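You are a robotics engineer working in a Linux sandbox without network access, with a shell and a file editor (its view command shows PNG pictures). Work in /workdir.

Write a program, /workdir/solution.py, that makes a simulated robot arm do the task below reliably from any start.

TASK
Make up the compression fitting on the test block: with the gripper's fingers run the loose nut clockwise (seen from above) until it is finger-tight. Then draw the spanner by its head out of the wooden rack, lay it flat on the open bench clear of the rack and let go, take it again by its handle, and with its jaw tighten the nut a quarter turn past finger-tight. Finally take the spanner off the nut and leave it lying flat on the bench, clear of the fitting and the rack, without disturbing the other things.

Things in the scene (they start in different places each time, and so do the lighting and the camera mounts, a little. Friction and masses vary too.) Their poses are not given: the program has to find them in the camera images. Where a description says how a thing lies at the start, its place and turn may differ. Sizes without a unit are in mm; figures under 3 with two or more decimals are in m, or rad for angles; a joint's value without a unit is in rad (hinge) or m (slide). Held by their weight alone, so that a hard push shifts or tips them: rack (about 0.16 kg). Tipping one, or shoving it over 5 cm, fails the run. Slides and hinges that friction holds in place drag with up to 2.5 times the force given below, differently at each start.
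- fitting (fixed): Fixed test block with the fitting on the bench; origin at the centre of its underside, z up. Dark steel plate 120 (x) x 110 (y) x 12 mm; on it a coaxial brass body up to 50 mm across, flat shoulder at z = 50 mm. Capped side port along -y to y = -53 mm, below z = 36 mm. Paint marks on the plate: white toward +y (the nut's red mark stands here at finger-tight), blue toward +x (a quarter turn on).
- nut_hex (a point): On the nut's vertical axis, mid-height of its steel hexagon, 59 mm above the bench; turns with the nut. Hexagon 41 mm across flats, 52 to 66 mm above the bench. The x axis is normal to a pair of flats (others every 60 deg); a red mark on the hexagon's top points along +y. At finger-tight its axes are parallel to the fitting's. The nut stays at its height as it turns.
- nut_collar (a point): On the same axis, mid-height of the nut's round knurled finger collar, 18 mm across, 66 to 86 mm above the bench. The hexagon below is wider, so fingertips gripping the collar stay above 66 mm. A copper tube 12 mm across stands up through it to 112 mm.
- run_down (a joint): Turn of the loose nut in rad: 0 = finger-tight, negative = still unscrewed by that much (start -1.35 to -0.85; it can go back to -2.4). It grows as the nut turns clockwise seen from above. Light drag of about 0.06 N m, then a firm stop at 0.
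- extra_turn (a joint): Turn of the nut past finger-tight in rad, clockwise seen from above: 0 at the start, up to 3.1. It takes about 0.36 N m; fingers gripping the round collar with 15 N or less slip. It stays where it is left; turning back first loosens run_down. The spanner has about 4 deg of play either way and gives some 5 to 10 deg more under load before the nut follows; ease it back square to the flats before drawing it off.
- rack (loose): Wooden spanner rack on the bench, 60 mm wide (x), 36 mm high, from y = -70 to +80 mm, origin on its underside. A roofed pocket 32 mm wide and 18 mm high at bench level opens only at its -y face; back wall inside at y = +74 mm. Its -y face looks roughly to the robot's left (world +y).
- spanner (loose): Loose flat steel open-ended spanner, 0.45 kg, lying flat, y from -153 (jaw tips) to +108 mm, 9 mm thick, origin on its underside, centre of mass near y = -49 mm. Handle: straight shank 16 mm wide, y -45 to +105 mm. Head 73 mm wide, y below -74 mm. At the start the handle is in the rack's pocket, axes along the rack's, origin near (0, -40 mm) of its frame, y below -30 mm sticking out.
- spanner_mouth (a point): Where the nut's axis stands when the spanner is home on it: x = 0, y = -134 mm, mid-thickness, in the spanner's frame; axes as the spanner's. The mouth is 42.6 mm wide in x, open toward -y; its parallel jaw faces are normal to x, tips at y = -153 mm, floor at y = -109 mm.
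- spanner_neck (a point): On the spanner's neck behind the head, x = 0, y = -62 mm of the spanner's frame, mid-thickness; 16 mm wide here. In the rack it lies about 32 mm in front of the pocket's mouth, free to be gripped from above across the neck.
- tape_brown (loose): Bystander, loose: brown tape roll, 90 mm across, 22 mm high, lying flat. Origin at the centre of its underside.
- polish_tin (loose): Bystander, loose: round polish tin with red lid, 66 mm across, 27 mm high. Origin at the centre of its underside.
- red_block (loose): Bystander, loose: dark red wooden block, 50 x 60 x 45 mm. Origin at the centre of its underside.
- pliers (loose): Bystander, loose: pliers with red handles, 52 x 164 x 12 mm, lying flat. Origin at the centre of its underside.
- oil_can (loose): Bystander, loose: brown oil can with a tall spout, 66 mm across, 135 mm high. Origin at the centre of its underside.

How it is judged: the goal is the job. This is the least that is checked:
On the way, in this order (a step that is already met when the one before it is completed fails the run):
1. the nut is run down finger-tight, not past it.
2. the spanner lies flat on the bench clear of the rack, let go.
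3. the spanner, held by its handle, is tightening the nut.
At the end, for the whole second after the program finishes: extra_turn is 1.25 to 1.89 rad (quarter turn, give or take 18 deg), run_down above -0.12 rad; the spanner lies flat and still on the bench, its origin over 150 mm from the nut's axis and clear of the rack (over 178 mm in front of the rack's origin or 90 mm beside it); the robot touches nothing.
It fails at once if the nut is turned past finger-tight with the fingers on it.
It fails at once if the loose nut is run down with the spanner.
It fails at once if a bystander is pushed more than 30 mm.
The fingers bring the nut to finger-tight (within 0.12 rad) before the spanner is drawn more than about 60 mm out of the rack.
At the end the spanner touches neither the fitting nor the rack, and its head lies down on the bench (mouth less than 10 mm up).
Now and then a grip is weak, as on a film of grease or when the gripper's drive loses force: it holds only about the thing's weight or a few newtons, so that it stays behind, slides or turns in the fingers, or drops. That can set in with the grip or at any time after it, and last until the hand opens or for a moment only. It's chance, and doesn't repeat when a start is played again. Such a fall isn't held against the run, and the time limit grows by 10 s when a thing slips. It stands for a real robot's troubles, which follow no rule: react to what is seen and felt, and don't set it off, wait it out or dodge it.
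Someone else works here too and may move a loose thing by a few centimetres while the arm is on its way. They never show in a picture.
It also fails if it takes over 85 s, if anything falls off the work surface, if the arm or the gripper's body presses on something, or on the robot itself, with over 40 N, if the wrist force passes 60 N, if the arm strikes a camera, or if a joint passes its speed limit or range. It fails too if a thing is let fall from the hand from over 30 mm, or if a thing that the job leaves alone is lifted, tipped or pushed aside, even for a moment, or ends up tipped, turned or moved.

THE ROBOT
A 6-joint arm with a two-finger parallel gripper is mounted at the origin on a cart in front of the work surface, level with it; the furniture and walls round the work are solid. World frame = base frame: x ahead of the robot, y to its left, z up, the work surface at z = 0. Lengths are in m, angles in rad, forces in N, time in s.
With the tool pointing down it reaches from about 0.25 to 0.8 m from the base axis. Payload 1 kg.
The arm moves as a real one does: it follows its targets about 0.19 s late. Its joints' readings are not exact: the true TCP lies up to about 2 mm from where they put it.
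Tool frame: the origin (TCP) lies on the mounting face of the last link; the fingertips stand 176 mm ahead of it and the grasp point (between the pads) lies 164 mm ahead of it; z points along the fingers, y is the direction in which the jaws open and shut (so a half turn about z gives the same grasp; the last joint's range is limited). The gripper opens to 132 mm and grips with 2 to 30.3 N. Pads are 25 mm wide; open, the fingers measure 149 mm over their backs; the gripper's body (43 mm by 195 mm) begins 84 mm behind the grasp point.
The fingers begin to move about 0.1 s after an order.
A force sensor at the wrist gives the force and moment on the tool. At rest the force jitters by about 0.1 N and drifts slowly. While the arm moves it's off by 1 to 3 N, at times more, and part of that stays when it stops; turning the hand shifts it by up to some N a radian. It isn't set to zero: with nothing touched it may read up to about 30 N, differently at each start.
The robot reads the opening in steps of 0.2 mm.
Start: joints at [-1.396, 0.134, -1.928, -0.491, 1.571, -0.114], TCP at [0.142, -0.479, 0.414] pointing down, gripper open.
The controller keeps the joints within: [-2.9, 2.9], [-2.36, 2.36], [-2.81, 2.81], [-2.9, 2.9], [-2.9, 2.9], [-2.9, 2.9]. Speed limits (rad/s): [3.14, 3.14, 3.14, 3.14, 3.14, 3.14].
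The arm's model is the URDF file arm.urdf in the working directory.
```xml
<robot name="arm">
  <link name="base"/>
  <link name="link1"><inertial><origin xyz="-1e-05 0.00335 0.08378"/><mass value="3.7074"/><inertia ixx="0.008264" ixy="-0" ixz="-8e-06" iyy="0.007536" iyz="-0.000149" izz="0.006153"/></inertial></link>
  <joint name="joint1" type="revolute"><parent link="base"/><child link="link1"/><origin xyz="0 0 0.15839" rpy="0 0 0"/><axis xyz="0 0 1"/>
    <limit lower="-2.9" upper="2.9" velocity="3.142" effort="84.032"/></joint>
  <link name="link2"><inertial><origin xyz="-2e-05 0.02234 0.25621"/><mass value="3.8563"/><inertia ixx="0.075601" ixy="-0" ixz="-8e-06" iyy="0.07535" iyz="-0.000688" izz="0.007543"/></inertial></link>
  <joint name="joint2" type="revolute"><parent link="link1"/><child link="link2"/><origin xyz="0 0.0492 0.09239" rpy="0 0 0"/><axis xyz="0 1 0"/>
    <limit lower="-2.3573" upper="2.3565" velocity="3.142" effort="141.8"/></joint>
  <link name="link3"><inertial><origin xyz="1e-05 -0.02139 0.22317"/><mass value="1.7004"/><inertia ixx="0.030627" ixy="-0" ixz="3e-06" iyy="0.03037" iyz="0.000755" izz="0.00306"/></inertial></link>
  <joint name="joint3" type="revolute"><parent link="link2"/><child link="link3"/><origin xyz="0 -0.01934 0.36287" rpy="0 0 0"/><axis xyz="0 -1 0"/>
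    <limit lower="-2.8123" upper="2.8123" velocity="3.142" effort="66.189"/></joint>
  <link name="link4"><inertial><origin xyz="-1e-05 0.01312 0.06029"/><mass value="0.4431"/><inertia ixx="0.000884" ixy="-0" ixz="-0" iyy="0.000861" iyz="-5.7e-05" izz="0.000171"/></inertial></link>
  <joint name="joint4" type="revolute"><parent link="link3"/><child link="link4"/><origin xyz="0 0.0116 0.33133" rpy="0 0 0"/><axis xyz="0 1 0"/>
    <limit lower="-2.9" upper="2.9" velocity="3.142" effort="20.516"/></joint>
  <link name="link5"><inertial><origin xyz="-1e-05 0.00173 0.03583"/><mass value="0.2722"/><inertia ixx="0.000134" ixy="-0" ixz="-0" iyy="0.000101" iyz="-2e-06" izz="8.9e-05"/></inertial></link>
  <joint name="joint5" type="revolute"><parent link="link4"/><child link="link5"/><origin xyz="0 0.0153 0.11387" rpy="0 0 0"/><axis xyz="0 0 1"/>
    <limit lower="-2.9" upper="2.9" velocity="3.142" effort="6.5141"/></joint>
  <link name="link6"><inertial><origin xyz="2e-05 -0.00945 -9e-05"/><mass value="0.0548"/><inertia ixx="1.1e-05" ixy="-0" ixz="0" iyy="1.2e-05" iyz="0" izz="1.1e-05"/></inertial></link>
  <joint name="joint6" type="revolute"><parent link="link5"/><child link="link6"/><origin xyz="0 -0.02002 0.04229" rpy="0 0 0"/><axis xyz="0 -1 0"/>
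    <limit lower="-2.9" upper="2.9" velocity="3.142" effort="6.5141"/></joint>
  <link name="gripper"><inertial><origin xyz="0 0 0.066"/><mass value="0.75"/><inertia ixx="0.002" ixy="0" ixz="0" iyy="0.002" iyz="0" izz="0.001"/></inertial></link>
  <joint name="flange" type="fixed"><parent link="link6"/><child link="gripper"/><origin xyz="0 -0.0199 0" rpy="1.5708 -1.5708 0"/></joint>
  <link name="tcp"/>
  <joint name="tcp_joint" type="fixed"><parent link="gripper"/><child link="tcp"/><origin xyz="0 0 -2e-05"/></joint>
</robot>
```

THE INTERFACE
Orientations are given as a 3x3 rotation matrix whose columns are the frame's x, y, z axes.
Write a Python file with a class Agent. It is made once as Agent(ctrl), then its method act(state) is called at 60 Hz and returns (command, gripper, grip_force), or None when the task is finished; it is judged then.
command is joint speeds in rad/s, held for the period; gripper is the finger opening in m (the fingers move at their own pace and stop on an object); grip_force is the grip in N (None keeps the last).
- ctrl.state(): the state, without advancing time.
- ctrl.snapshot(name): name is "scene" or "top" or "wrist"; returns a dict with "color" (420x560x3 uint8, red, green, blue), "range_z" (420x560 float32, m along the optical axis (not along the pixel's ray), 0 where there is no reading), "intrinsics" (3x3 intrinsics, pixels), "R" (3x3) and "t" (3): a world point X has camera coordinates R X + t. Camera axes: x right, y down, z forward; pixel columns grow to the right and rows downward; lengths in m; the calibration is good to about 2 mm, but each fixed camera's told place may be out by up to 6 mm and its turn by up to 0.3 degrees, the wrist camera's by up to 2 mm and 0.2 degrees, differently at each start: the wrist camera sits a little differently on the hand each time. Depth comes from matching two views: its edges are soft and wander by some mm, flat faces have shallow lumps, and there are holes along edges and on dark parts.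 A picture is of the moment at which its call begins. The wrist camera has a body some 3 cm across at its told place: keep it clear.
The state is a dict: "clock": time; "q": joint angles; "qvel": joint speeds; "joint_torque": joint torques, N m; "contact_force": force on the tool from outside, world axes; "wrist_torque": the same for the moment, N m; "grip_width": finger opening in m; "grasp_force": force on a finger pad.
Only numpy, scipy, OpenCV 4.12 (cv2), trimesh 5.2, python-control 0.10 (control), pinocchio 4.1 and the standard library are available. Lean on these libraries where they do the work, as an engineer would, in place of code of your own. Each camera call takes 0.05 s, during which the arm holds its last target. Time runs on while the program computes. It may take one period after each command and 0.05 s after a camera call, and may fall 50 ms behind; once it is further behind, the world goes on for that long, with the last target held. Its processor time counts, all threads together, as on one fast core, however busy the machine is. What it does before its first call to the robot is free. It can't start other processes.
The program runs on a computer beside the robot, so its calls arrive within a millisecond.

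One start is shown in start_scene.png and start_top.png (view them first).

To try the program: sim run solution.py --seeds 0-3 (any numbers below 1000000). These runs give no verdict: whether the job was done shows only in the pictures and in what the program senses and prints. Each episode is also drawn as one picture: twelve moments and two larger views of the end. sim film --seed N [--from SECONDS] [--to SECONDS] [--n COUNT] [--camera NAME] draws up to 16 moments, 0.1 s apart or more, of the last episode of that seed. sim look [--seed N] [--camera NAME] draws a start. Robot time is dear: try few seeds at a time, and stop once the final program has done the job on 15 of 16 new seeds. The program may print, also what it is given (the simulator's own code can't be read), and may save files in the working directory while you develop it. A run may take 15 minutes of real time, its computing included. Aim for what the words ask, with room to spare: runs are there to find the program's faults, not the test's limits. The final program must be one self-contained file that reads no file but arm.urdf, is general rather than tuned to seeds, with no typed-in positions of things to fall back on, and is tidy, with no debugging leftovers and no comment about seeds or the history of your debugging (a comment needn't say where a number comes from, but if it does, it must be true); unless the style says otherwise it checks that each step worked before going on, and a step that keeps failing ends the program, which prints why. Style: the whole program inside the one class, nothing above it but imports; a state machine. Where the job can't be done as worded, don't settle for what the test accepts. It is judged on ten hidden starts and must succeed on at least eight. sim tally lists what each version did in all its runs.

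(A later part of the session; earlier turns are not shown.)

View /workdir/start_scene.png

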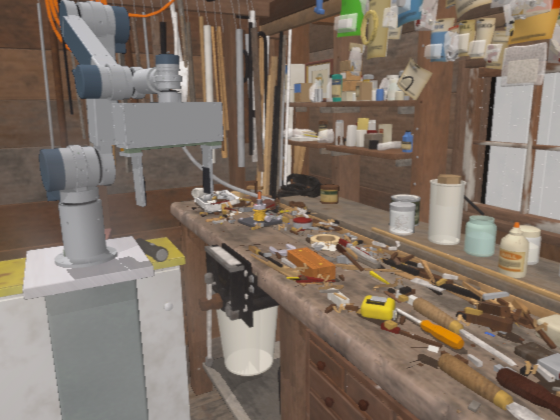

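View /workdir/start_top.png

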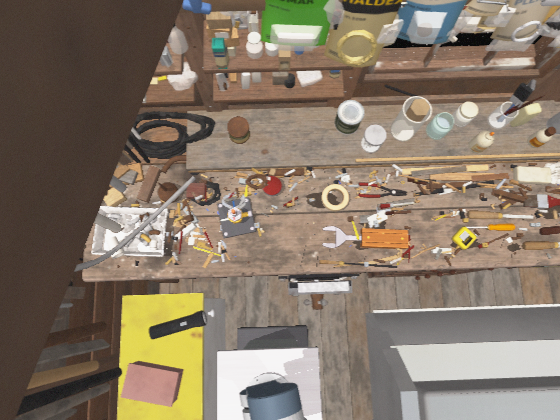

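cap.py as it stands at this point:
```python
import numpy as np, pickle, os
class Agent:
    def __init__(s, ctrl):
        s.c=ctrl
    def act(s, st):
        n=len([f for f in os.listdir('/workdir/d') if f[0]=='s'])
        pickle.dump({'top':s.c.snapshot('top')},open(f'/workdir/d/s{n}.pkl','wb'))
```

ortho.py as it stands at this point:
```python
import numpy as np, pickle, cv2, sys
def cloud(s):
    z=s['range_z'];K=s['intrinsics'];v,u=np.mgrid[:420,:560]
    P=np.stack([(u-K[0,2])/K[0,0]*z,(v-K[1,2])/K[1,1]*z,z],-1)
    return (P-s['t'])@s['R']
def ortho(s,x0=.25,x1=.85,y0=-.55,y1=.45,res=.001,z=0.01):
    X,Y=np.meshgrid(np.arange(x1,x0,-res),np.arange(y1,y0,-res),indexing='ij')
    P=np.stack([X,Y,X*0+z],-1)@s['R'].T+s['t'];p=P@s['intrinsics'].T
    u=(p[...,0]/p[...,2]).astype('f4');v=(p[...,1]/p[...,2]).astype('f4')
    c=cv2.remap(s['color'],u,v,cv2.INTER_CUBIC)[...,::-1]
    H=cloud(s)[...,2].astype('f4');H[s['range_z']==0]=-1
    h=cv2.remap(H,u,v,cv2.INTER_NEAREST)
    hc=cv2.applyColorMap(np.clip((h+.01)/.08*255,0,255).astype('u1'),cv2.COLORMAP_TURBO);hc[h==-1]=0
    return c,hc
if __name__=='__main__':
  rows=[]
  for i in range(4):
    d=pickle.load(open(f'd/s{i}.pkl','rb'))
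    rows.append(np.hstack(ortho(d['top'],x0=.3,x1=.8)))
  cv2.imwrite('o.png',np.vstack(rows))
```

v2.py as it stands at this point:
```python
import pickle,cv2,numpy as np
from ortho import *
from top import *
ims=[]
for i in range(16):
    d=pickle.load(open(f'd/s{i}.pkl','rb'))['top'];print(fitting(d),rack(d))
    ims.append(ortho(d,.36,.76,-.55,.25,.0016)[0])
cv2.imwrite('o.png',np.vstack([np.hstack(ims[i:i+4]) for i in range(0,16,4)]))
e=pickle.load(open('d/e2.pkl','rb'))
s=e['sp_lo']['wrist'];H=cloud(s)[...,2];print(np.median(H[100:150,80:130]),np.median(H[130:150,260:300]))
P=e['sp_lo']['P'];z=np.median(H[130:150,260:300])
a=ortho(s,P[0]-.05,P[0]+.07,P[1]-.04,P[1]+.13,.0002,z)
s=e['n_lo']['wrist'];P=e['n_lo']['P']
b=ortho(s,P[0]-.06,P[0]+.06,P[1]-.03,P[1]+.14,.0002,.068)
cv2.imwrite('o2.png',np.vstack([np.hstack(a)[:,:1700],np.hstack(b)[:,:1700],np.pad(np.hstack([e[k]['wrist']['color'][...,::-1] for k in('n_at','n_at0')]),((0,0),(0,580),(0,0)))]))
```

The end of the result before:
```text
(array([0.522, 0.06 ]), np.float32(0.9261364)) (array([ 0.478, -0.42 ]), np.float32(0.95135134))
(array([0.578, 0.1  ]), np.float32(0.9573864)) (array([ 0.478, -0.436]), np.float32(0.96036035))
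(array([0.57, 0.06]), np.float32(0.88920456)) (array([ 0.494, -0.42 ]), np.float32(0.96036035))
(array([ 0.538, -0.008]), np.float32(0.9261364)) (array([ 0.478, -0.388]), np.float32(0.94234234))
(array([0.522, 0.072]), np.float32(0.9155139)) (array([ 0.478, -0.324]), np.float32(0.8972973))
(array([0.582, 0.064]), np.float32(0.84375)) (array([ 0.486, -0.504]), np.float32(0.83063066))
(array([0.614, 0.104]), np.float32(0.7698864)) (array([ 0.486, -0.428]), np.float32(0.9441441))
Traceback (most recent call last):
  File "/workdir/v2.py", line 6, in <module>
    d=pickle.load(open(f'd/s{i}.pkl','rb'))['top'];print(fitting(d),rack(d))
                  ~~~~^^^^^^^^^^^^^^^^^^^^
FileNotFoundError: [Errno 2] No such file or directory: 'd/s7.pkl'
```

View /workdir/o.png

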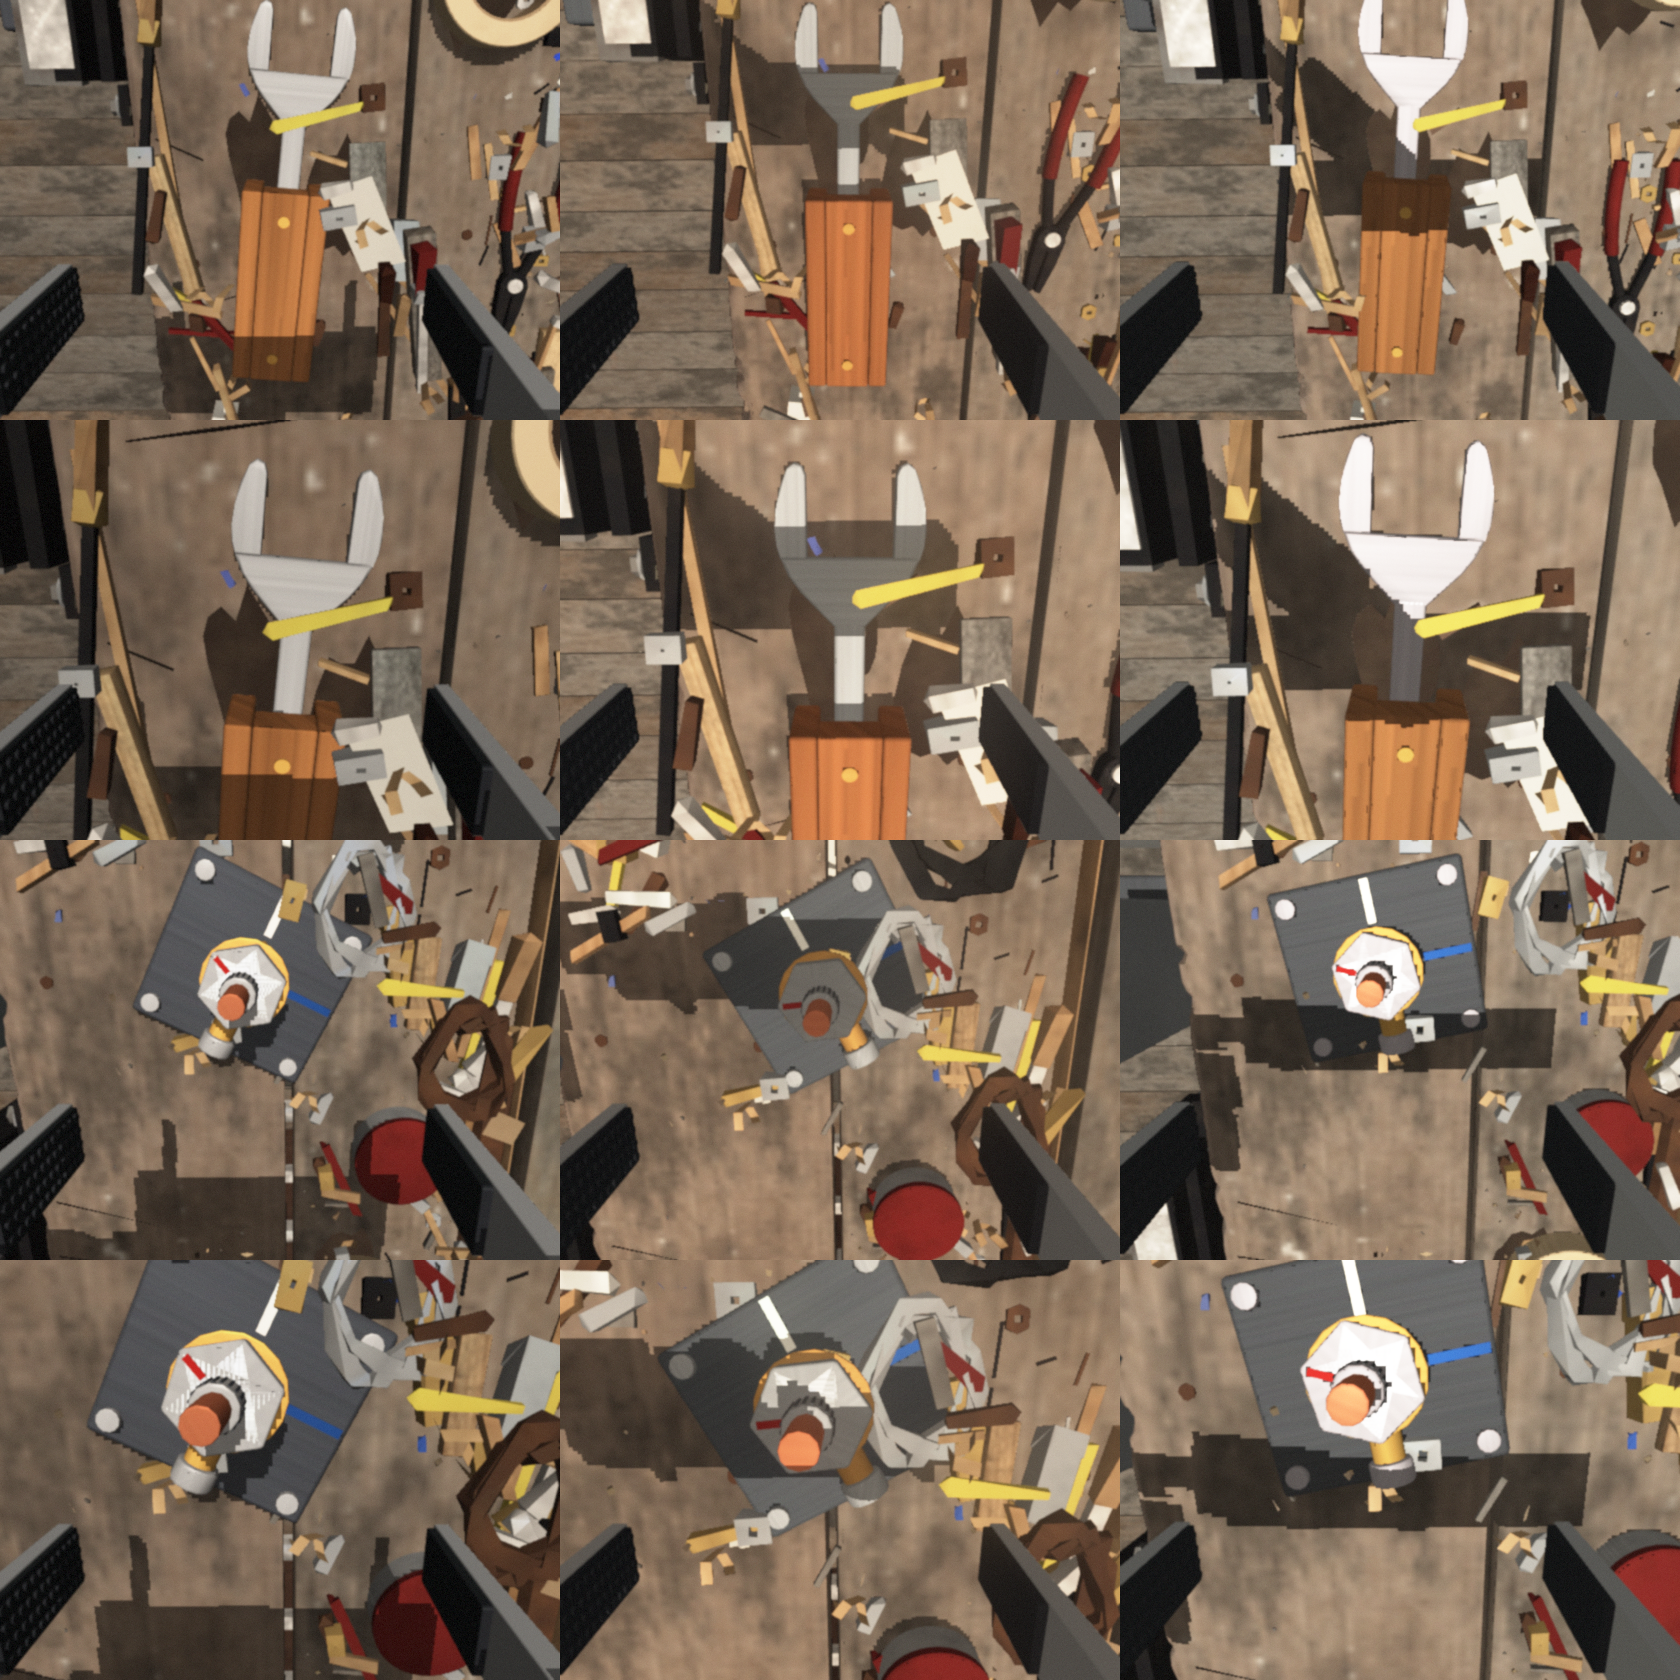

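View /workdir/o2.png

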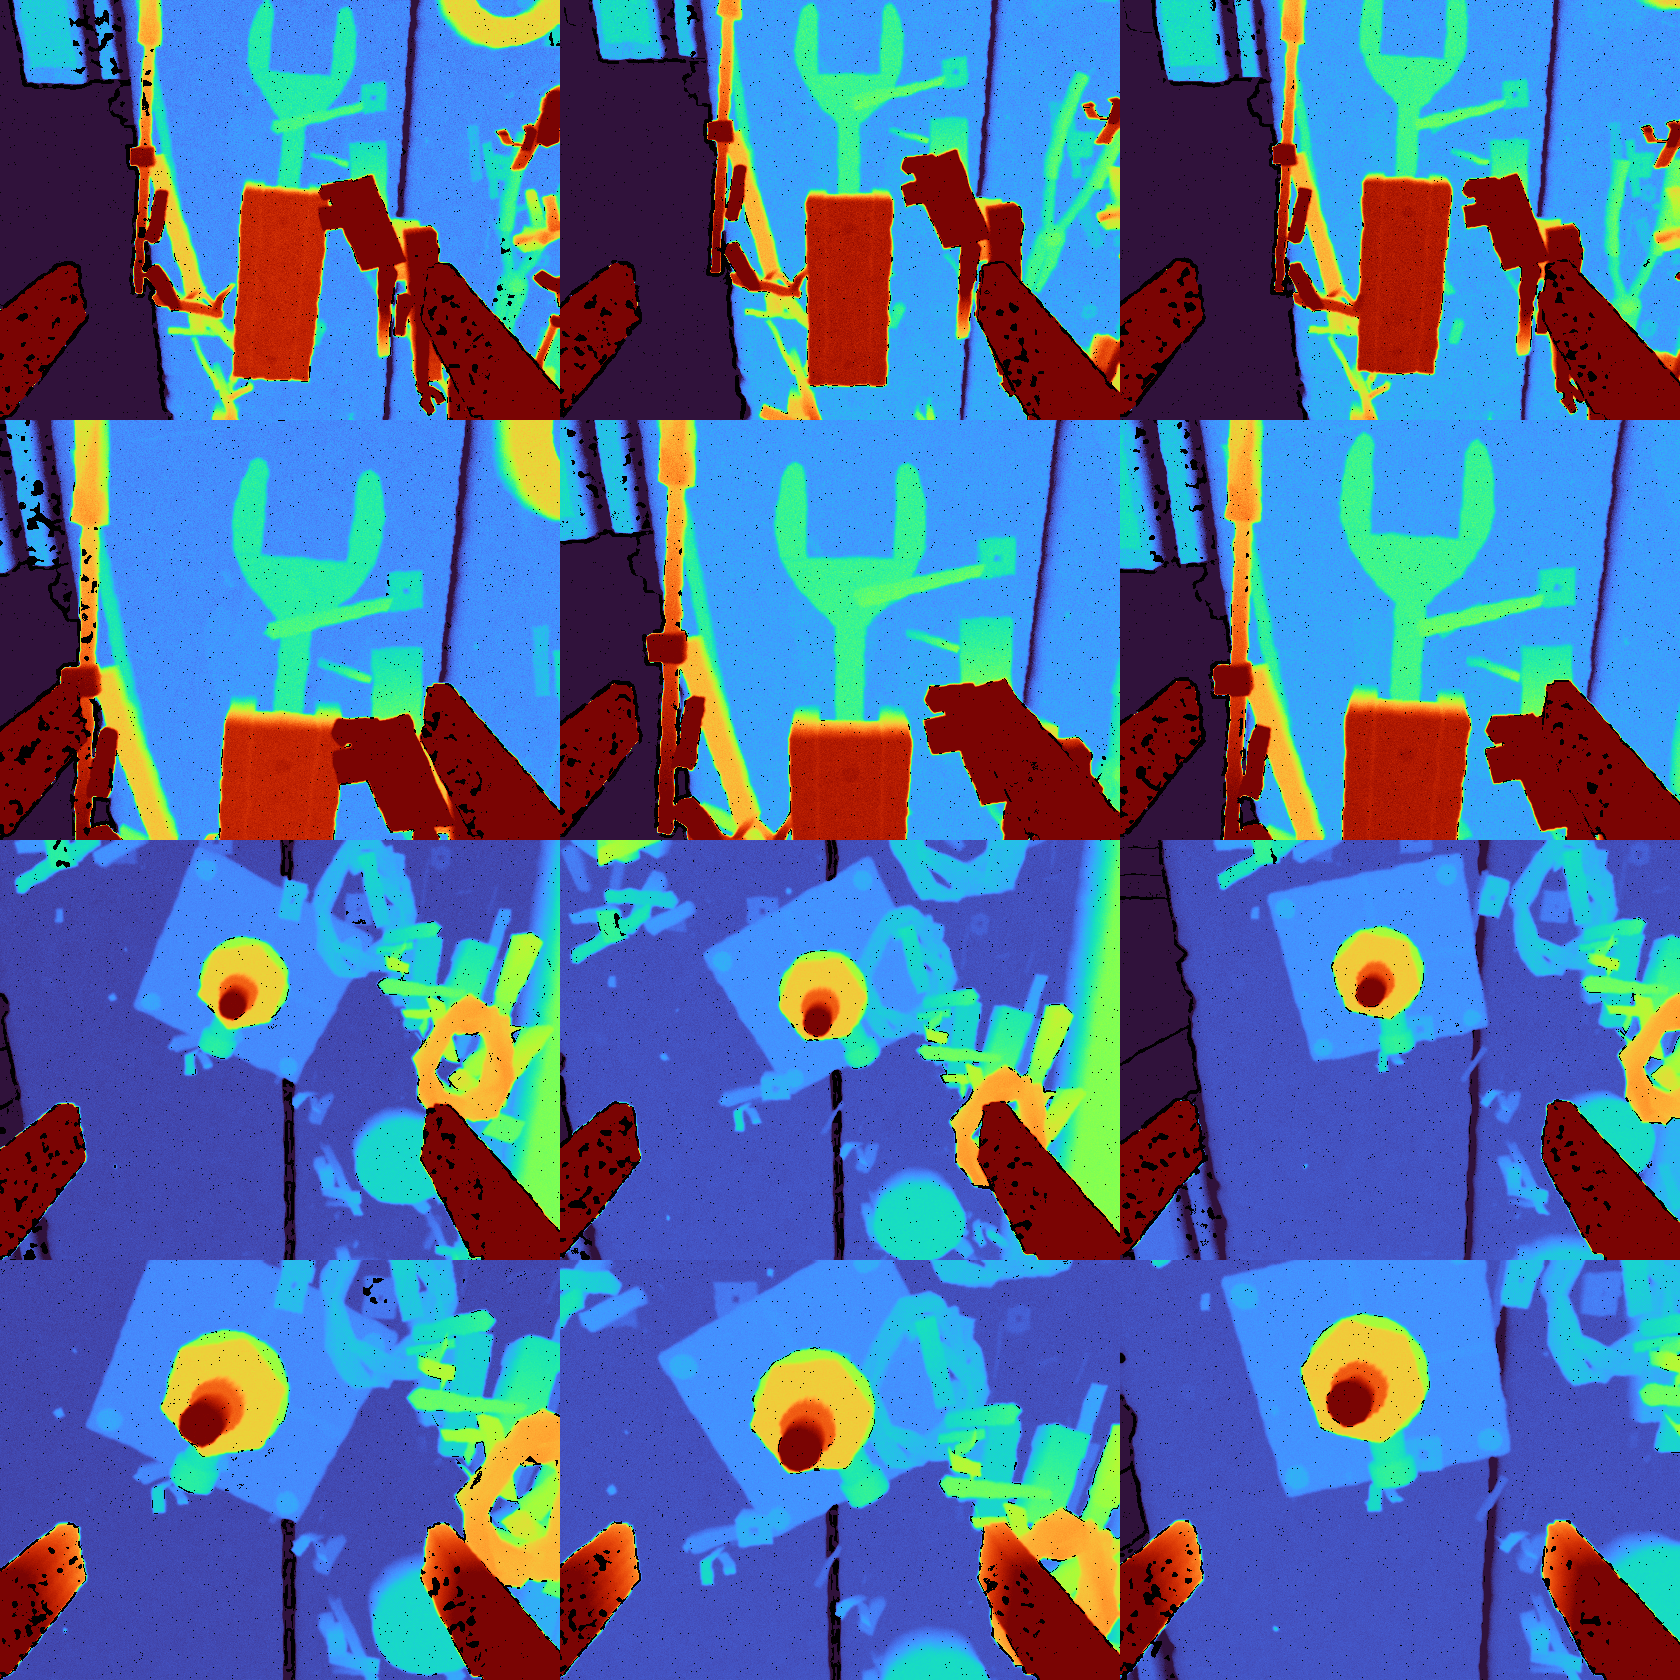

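```bash
cd /workdir; ls d; cat > cap.py <<'E'
import numpy as np, pickle, os
class Agent:
    def __init__(s, ctrl):
        s.c=ctrl
    def act(s, st):
        pickle.dump({'top':s.c.snapshot('top')},open(f"/workdir/d/s_{abs(st['contact_force'][0]):.4f}.pkl",'wb'))
E
sim run cap.py --seeds 16-24 |tail -1; sed -i "s/^for i in range(16):/import glob\nfor f in sorted(glob.glob('d\/s*'))[:16]:/; s/open(f'd\/s{i}.pkl'/open(f/" v2.py; python3 v2.py
```

View /workdir/o.png

View /workdir/o2.png

```text
e0.pkl
e1.pkl
e2.pkl
s0.pkl
s1.pkl
s2.pkl
s3.pkl
s4.pkl
s5.pkl
s6.pkl
9 run
(array([0.522, 0.06 ]), np.float32(0.9261364)) (array([ 0.478, -0.42 ]), np.float32(0.95135134))
(array([0.578, 0.1  ]), np.float32(0.9573864)) (array([ 0.478, -0.436]), np.float32(0.96036035))
(array([0.57, 0.06]), np.float32(0.88920456)) (array([ 0.494, -0.42 ]), np.float32(0.96036035))
(array([ 0.538, -0.008]), np.float32(0.9261364)) (array([ 0.478, -0.388]), np.float32(0.94234234))
(array([0.522, 0.072]), np.float32(0.9155139)) (array([ 0.478, -0.324]), np.float32(0.8972973))
(array([0.582, 0.064]), np.float32(0.84375)) (array([ 0.486, -0.504]), np.float32(0.83063066))
(array([0.614, 0.104]), np.float32(0.7698864)) (array([ 0.486, -0.428]), np.float32(0.9441441))
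(array([0.562, 0.116]), np.float32(0.9289773)) (array([ 0.49 , -0.512]), np.float32(0.9279279))
(array([0.558, 0.1  ]), np.float32(0.94034094)) (array([ 0.49 , -0.432]), np.float32(0.9801802))
(array([0.538, 0.032]), np.float32(0.9261364)) (array([ 0.478, -0.372]), np.float32(0.954955))
(array([0.578, 0.036]), np.float32(0.90909094)) (array([ 0.478, -0.396]), np.float32(0.85045046))
(array([0.538, 0.084]), np.float32(0.9289773)) (array([ 0.486, -0.3  ]), np.float32(0.87747747))
(array([0.606, 0.02 ]), np.float32(0.875)) (array([ 0.482, -0.396]), np.float32(0.93873876))
(array([0.61 , 0.052]), np.float32(0.6075429)) (array([ 0.478, -0.376]), np.float32(0.7945946))
(array([0.578, 0.072]), np.float32(0.9318182)) (array([ 0.466, -0.388]), np.float32(0.9045045))
(array([0.558, 0.012]), np.float32(0.90909094)) (array([ 0.49 , -0.392]), np.float32(0.9351351))
-0.0005375279762966055 0.009536873500947233
```

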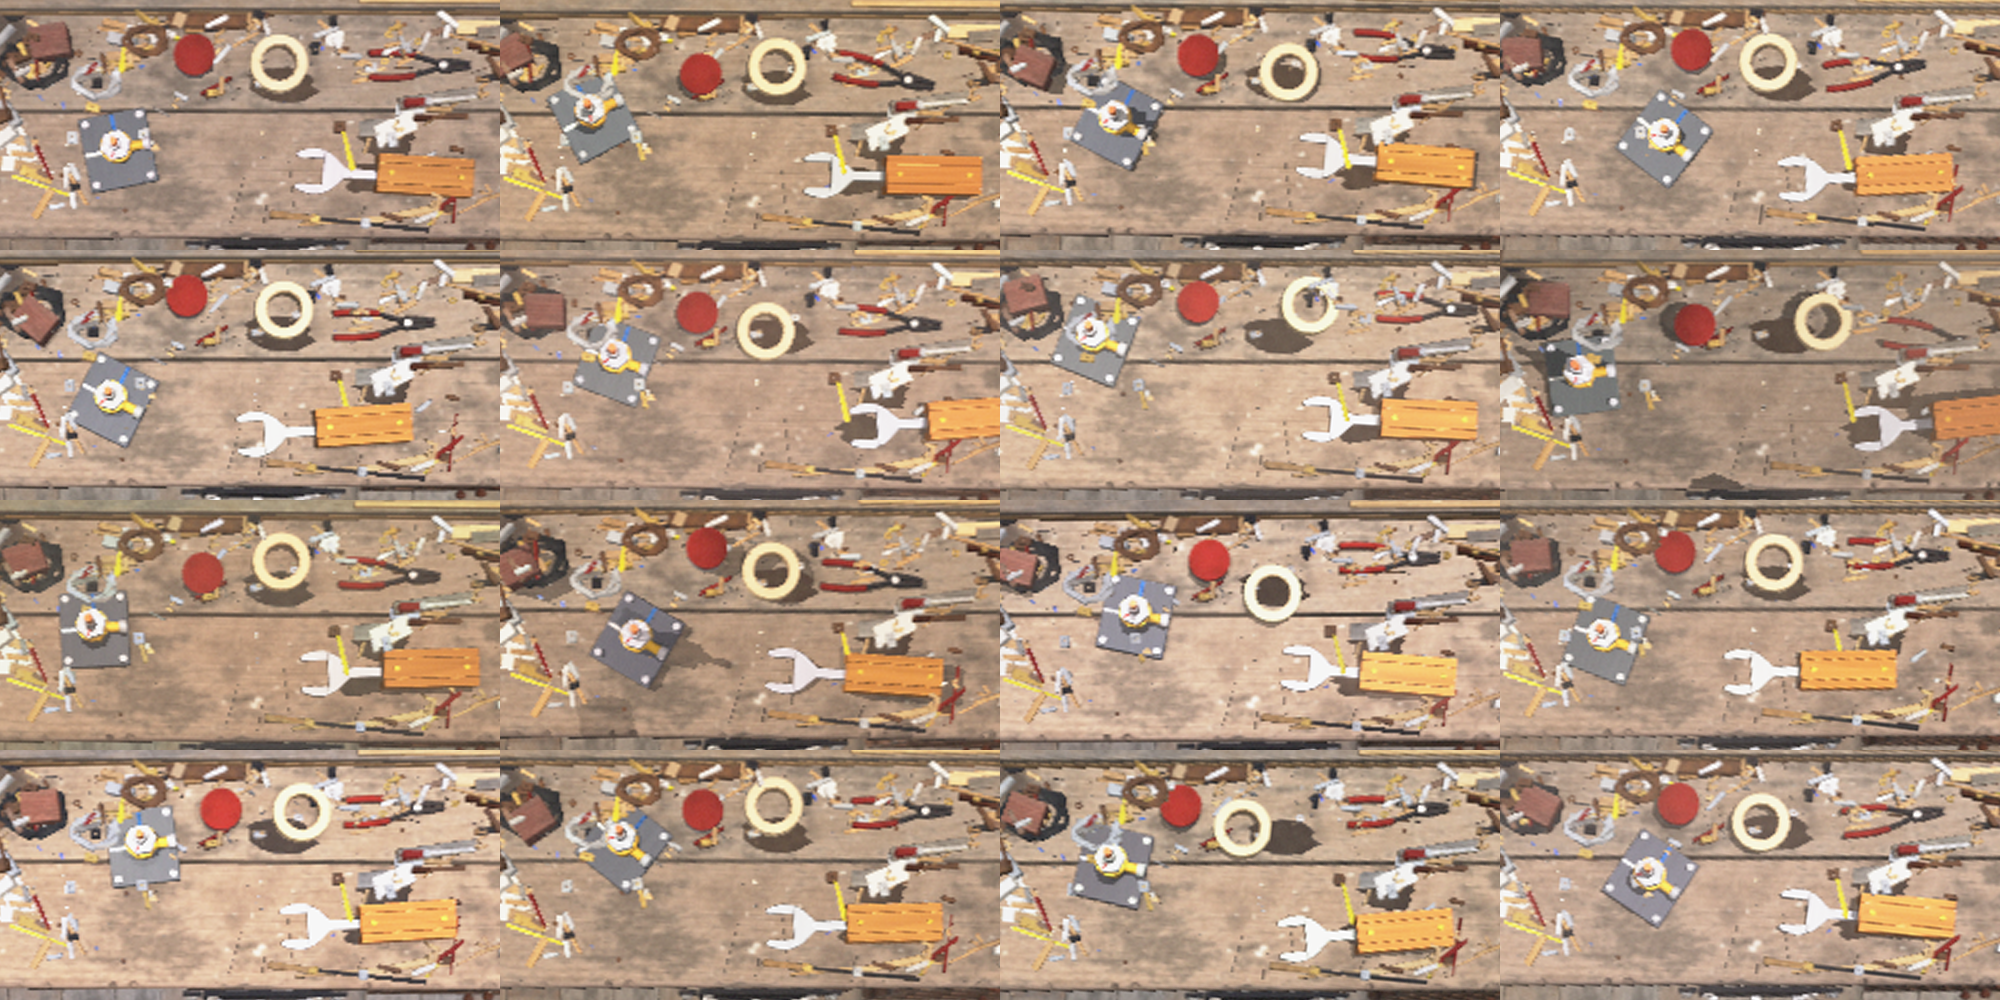

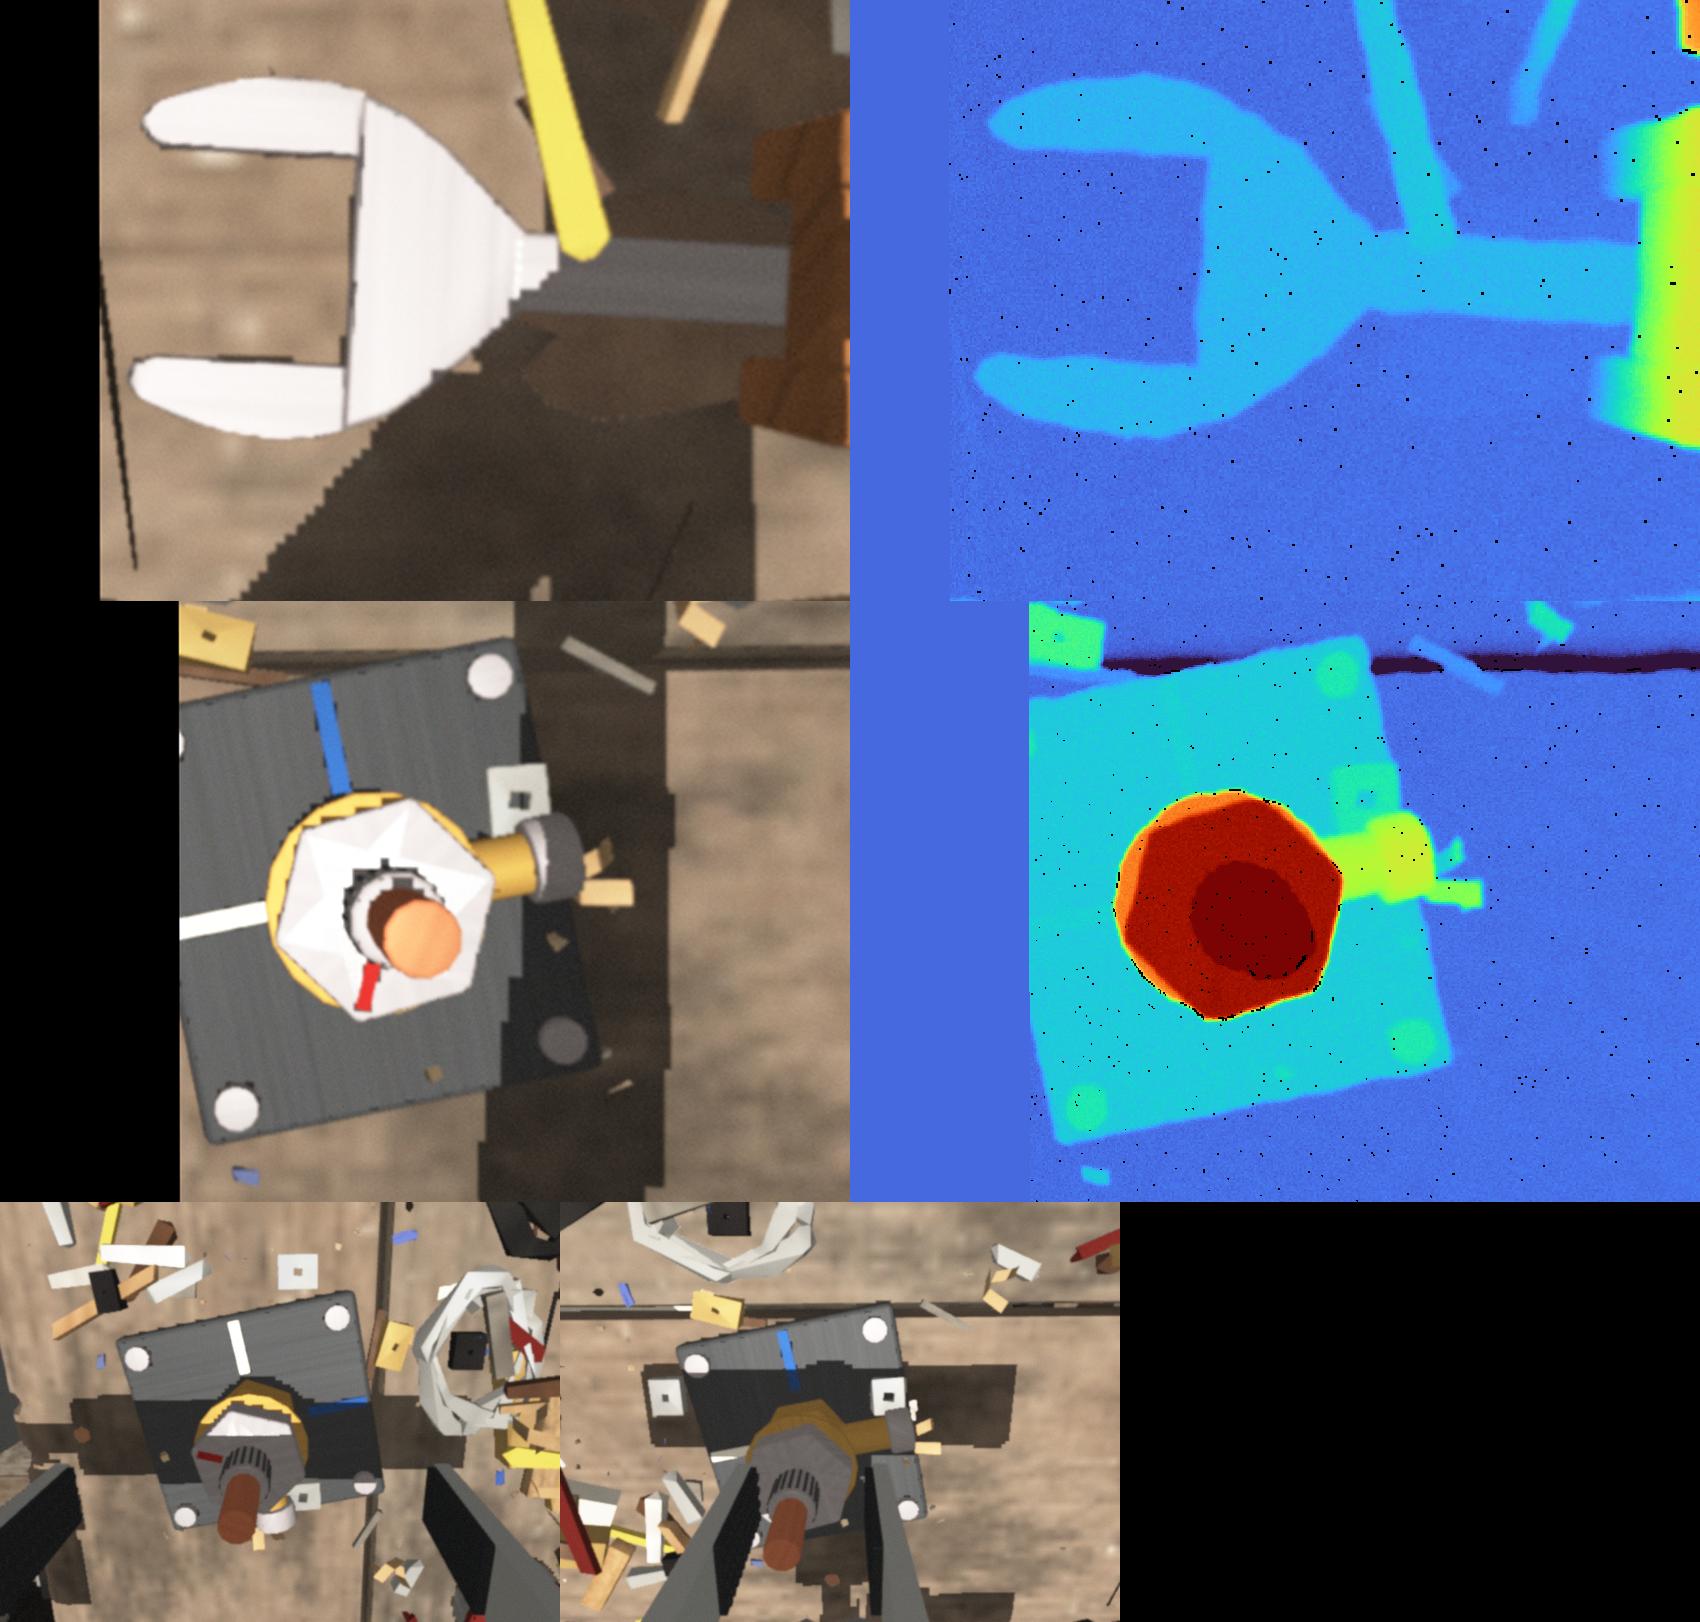

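```bash
cd /workdir; cat > lag.py <<'E'
import pickle,numpy as np
L=pickle.load(open('d/e0.pkl','rb'))['log']
t=np.round(L[:,0]*60).astype(int);N=t[-1]+1
idx=np.searchsorted(t,np.arange(N),side='right')-1;U=L[idx,1:5]
res=[]
for d in range(0,8):
  for a in np.arange(.08,.3,.005):
   for b in (1,.6,.45,.35,.25):
    y=U[0].copy();z=y.copy();Y=[]
    for k in range(N):
        y=y+a*(U[max(k-d,0)]-y);z=z+b*(y-z);Y.append(z)
    e=np.array(Y)[t]-L[:,5:9];e=e[L[:,0]>2.8];res.append((e[:,:3].std(0).sum()*1000,e[:,3].std()*1000,d,a,b))
print(np.array(sorted(res)[:6]));print(np.array(sorted([r for r in res if r[4]==1])[:3]))
from ortho import cloud
s=pickle.load(open('d/s1.pkl','rb'))['top'];P=cloud(s).reshape(-1,3);k=(abs(P[:,1]+.13)<.04)&(P[:,2]>-.1)&(P[:,2]<.2)
for x in np.arange(.36,.8,.015):
    m=k&(abs(P[:,0]-x)<.005);print(round(x,3),np.median(P[m,2]).round(3) if m.any() else None,end='; ')
E
python3 lag.py
```

```text
[[2.46205866 4.6913886  7.         0.155      1.        ]
 [2.47015532 5.63213974 7.         0.175      0.6       ]
 [2.47220964 6.14965964 7.         0.17       0.6       ]
 [2.47511584 5.29997897 6.         0.18       0.35      ]
 [2.4831809  4.76389616 6.         0.16       0.45      ]
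 [2.50713256 5.91350129 6.         0.175      0.35      ]]
[[2.46205866 4.6913886  7.         0.155      1.        ]
 [2.53097099 5.67200439 7.         0.15       1.        ]
 [2.5482392  4.32386765 7.         0.16       1.        ]]
0.36 -0.075; 0.375 -0.007; 0.39 -0.006; 0.405 -0.003; 0.42 -0.003; 0.435 -0.004; 0.45 -0.003; 0.465 -0.002; 0.48 -0.003; 0.495 -0.004; 0.51 -0.004; 0.525 -0.006; 0.54 -0.004; 0.555 -0.002; 0.57 -0.004; 0.585 -0.009; 0.6 -0.002; 0.615 0.0; 0.63 0.004; 0.645 0.003; 0.66 0.003; 0.675 0.004; 0.69 0.004; 0.705 0.011; 0.72 0.018; 0.735 0.036; 0.75 0.042; 0.765 0.043; 0.78 0.043; 0.795 0.041;
```

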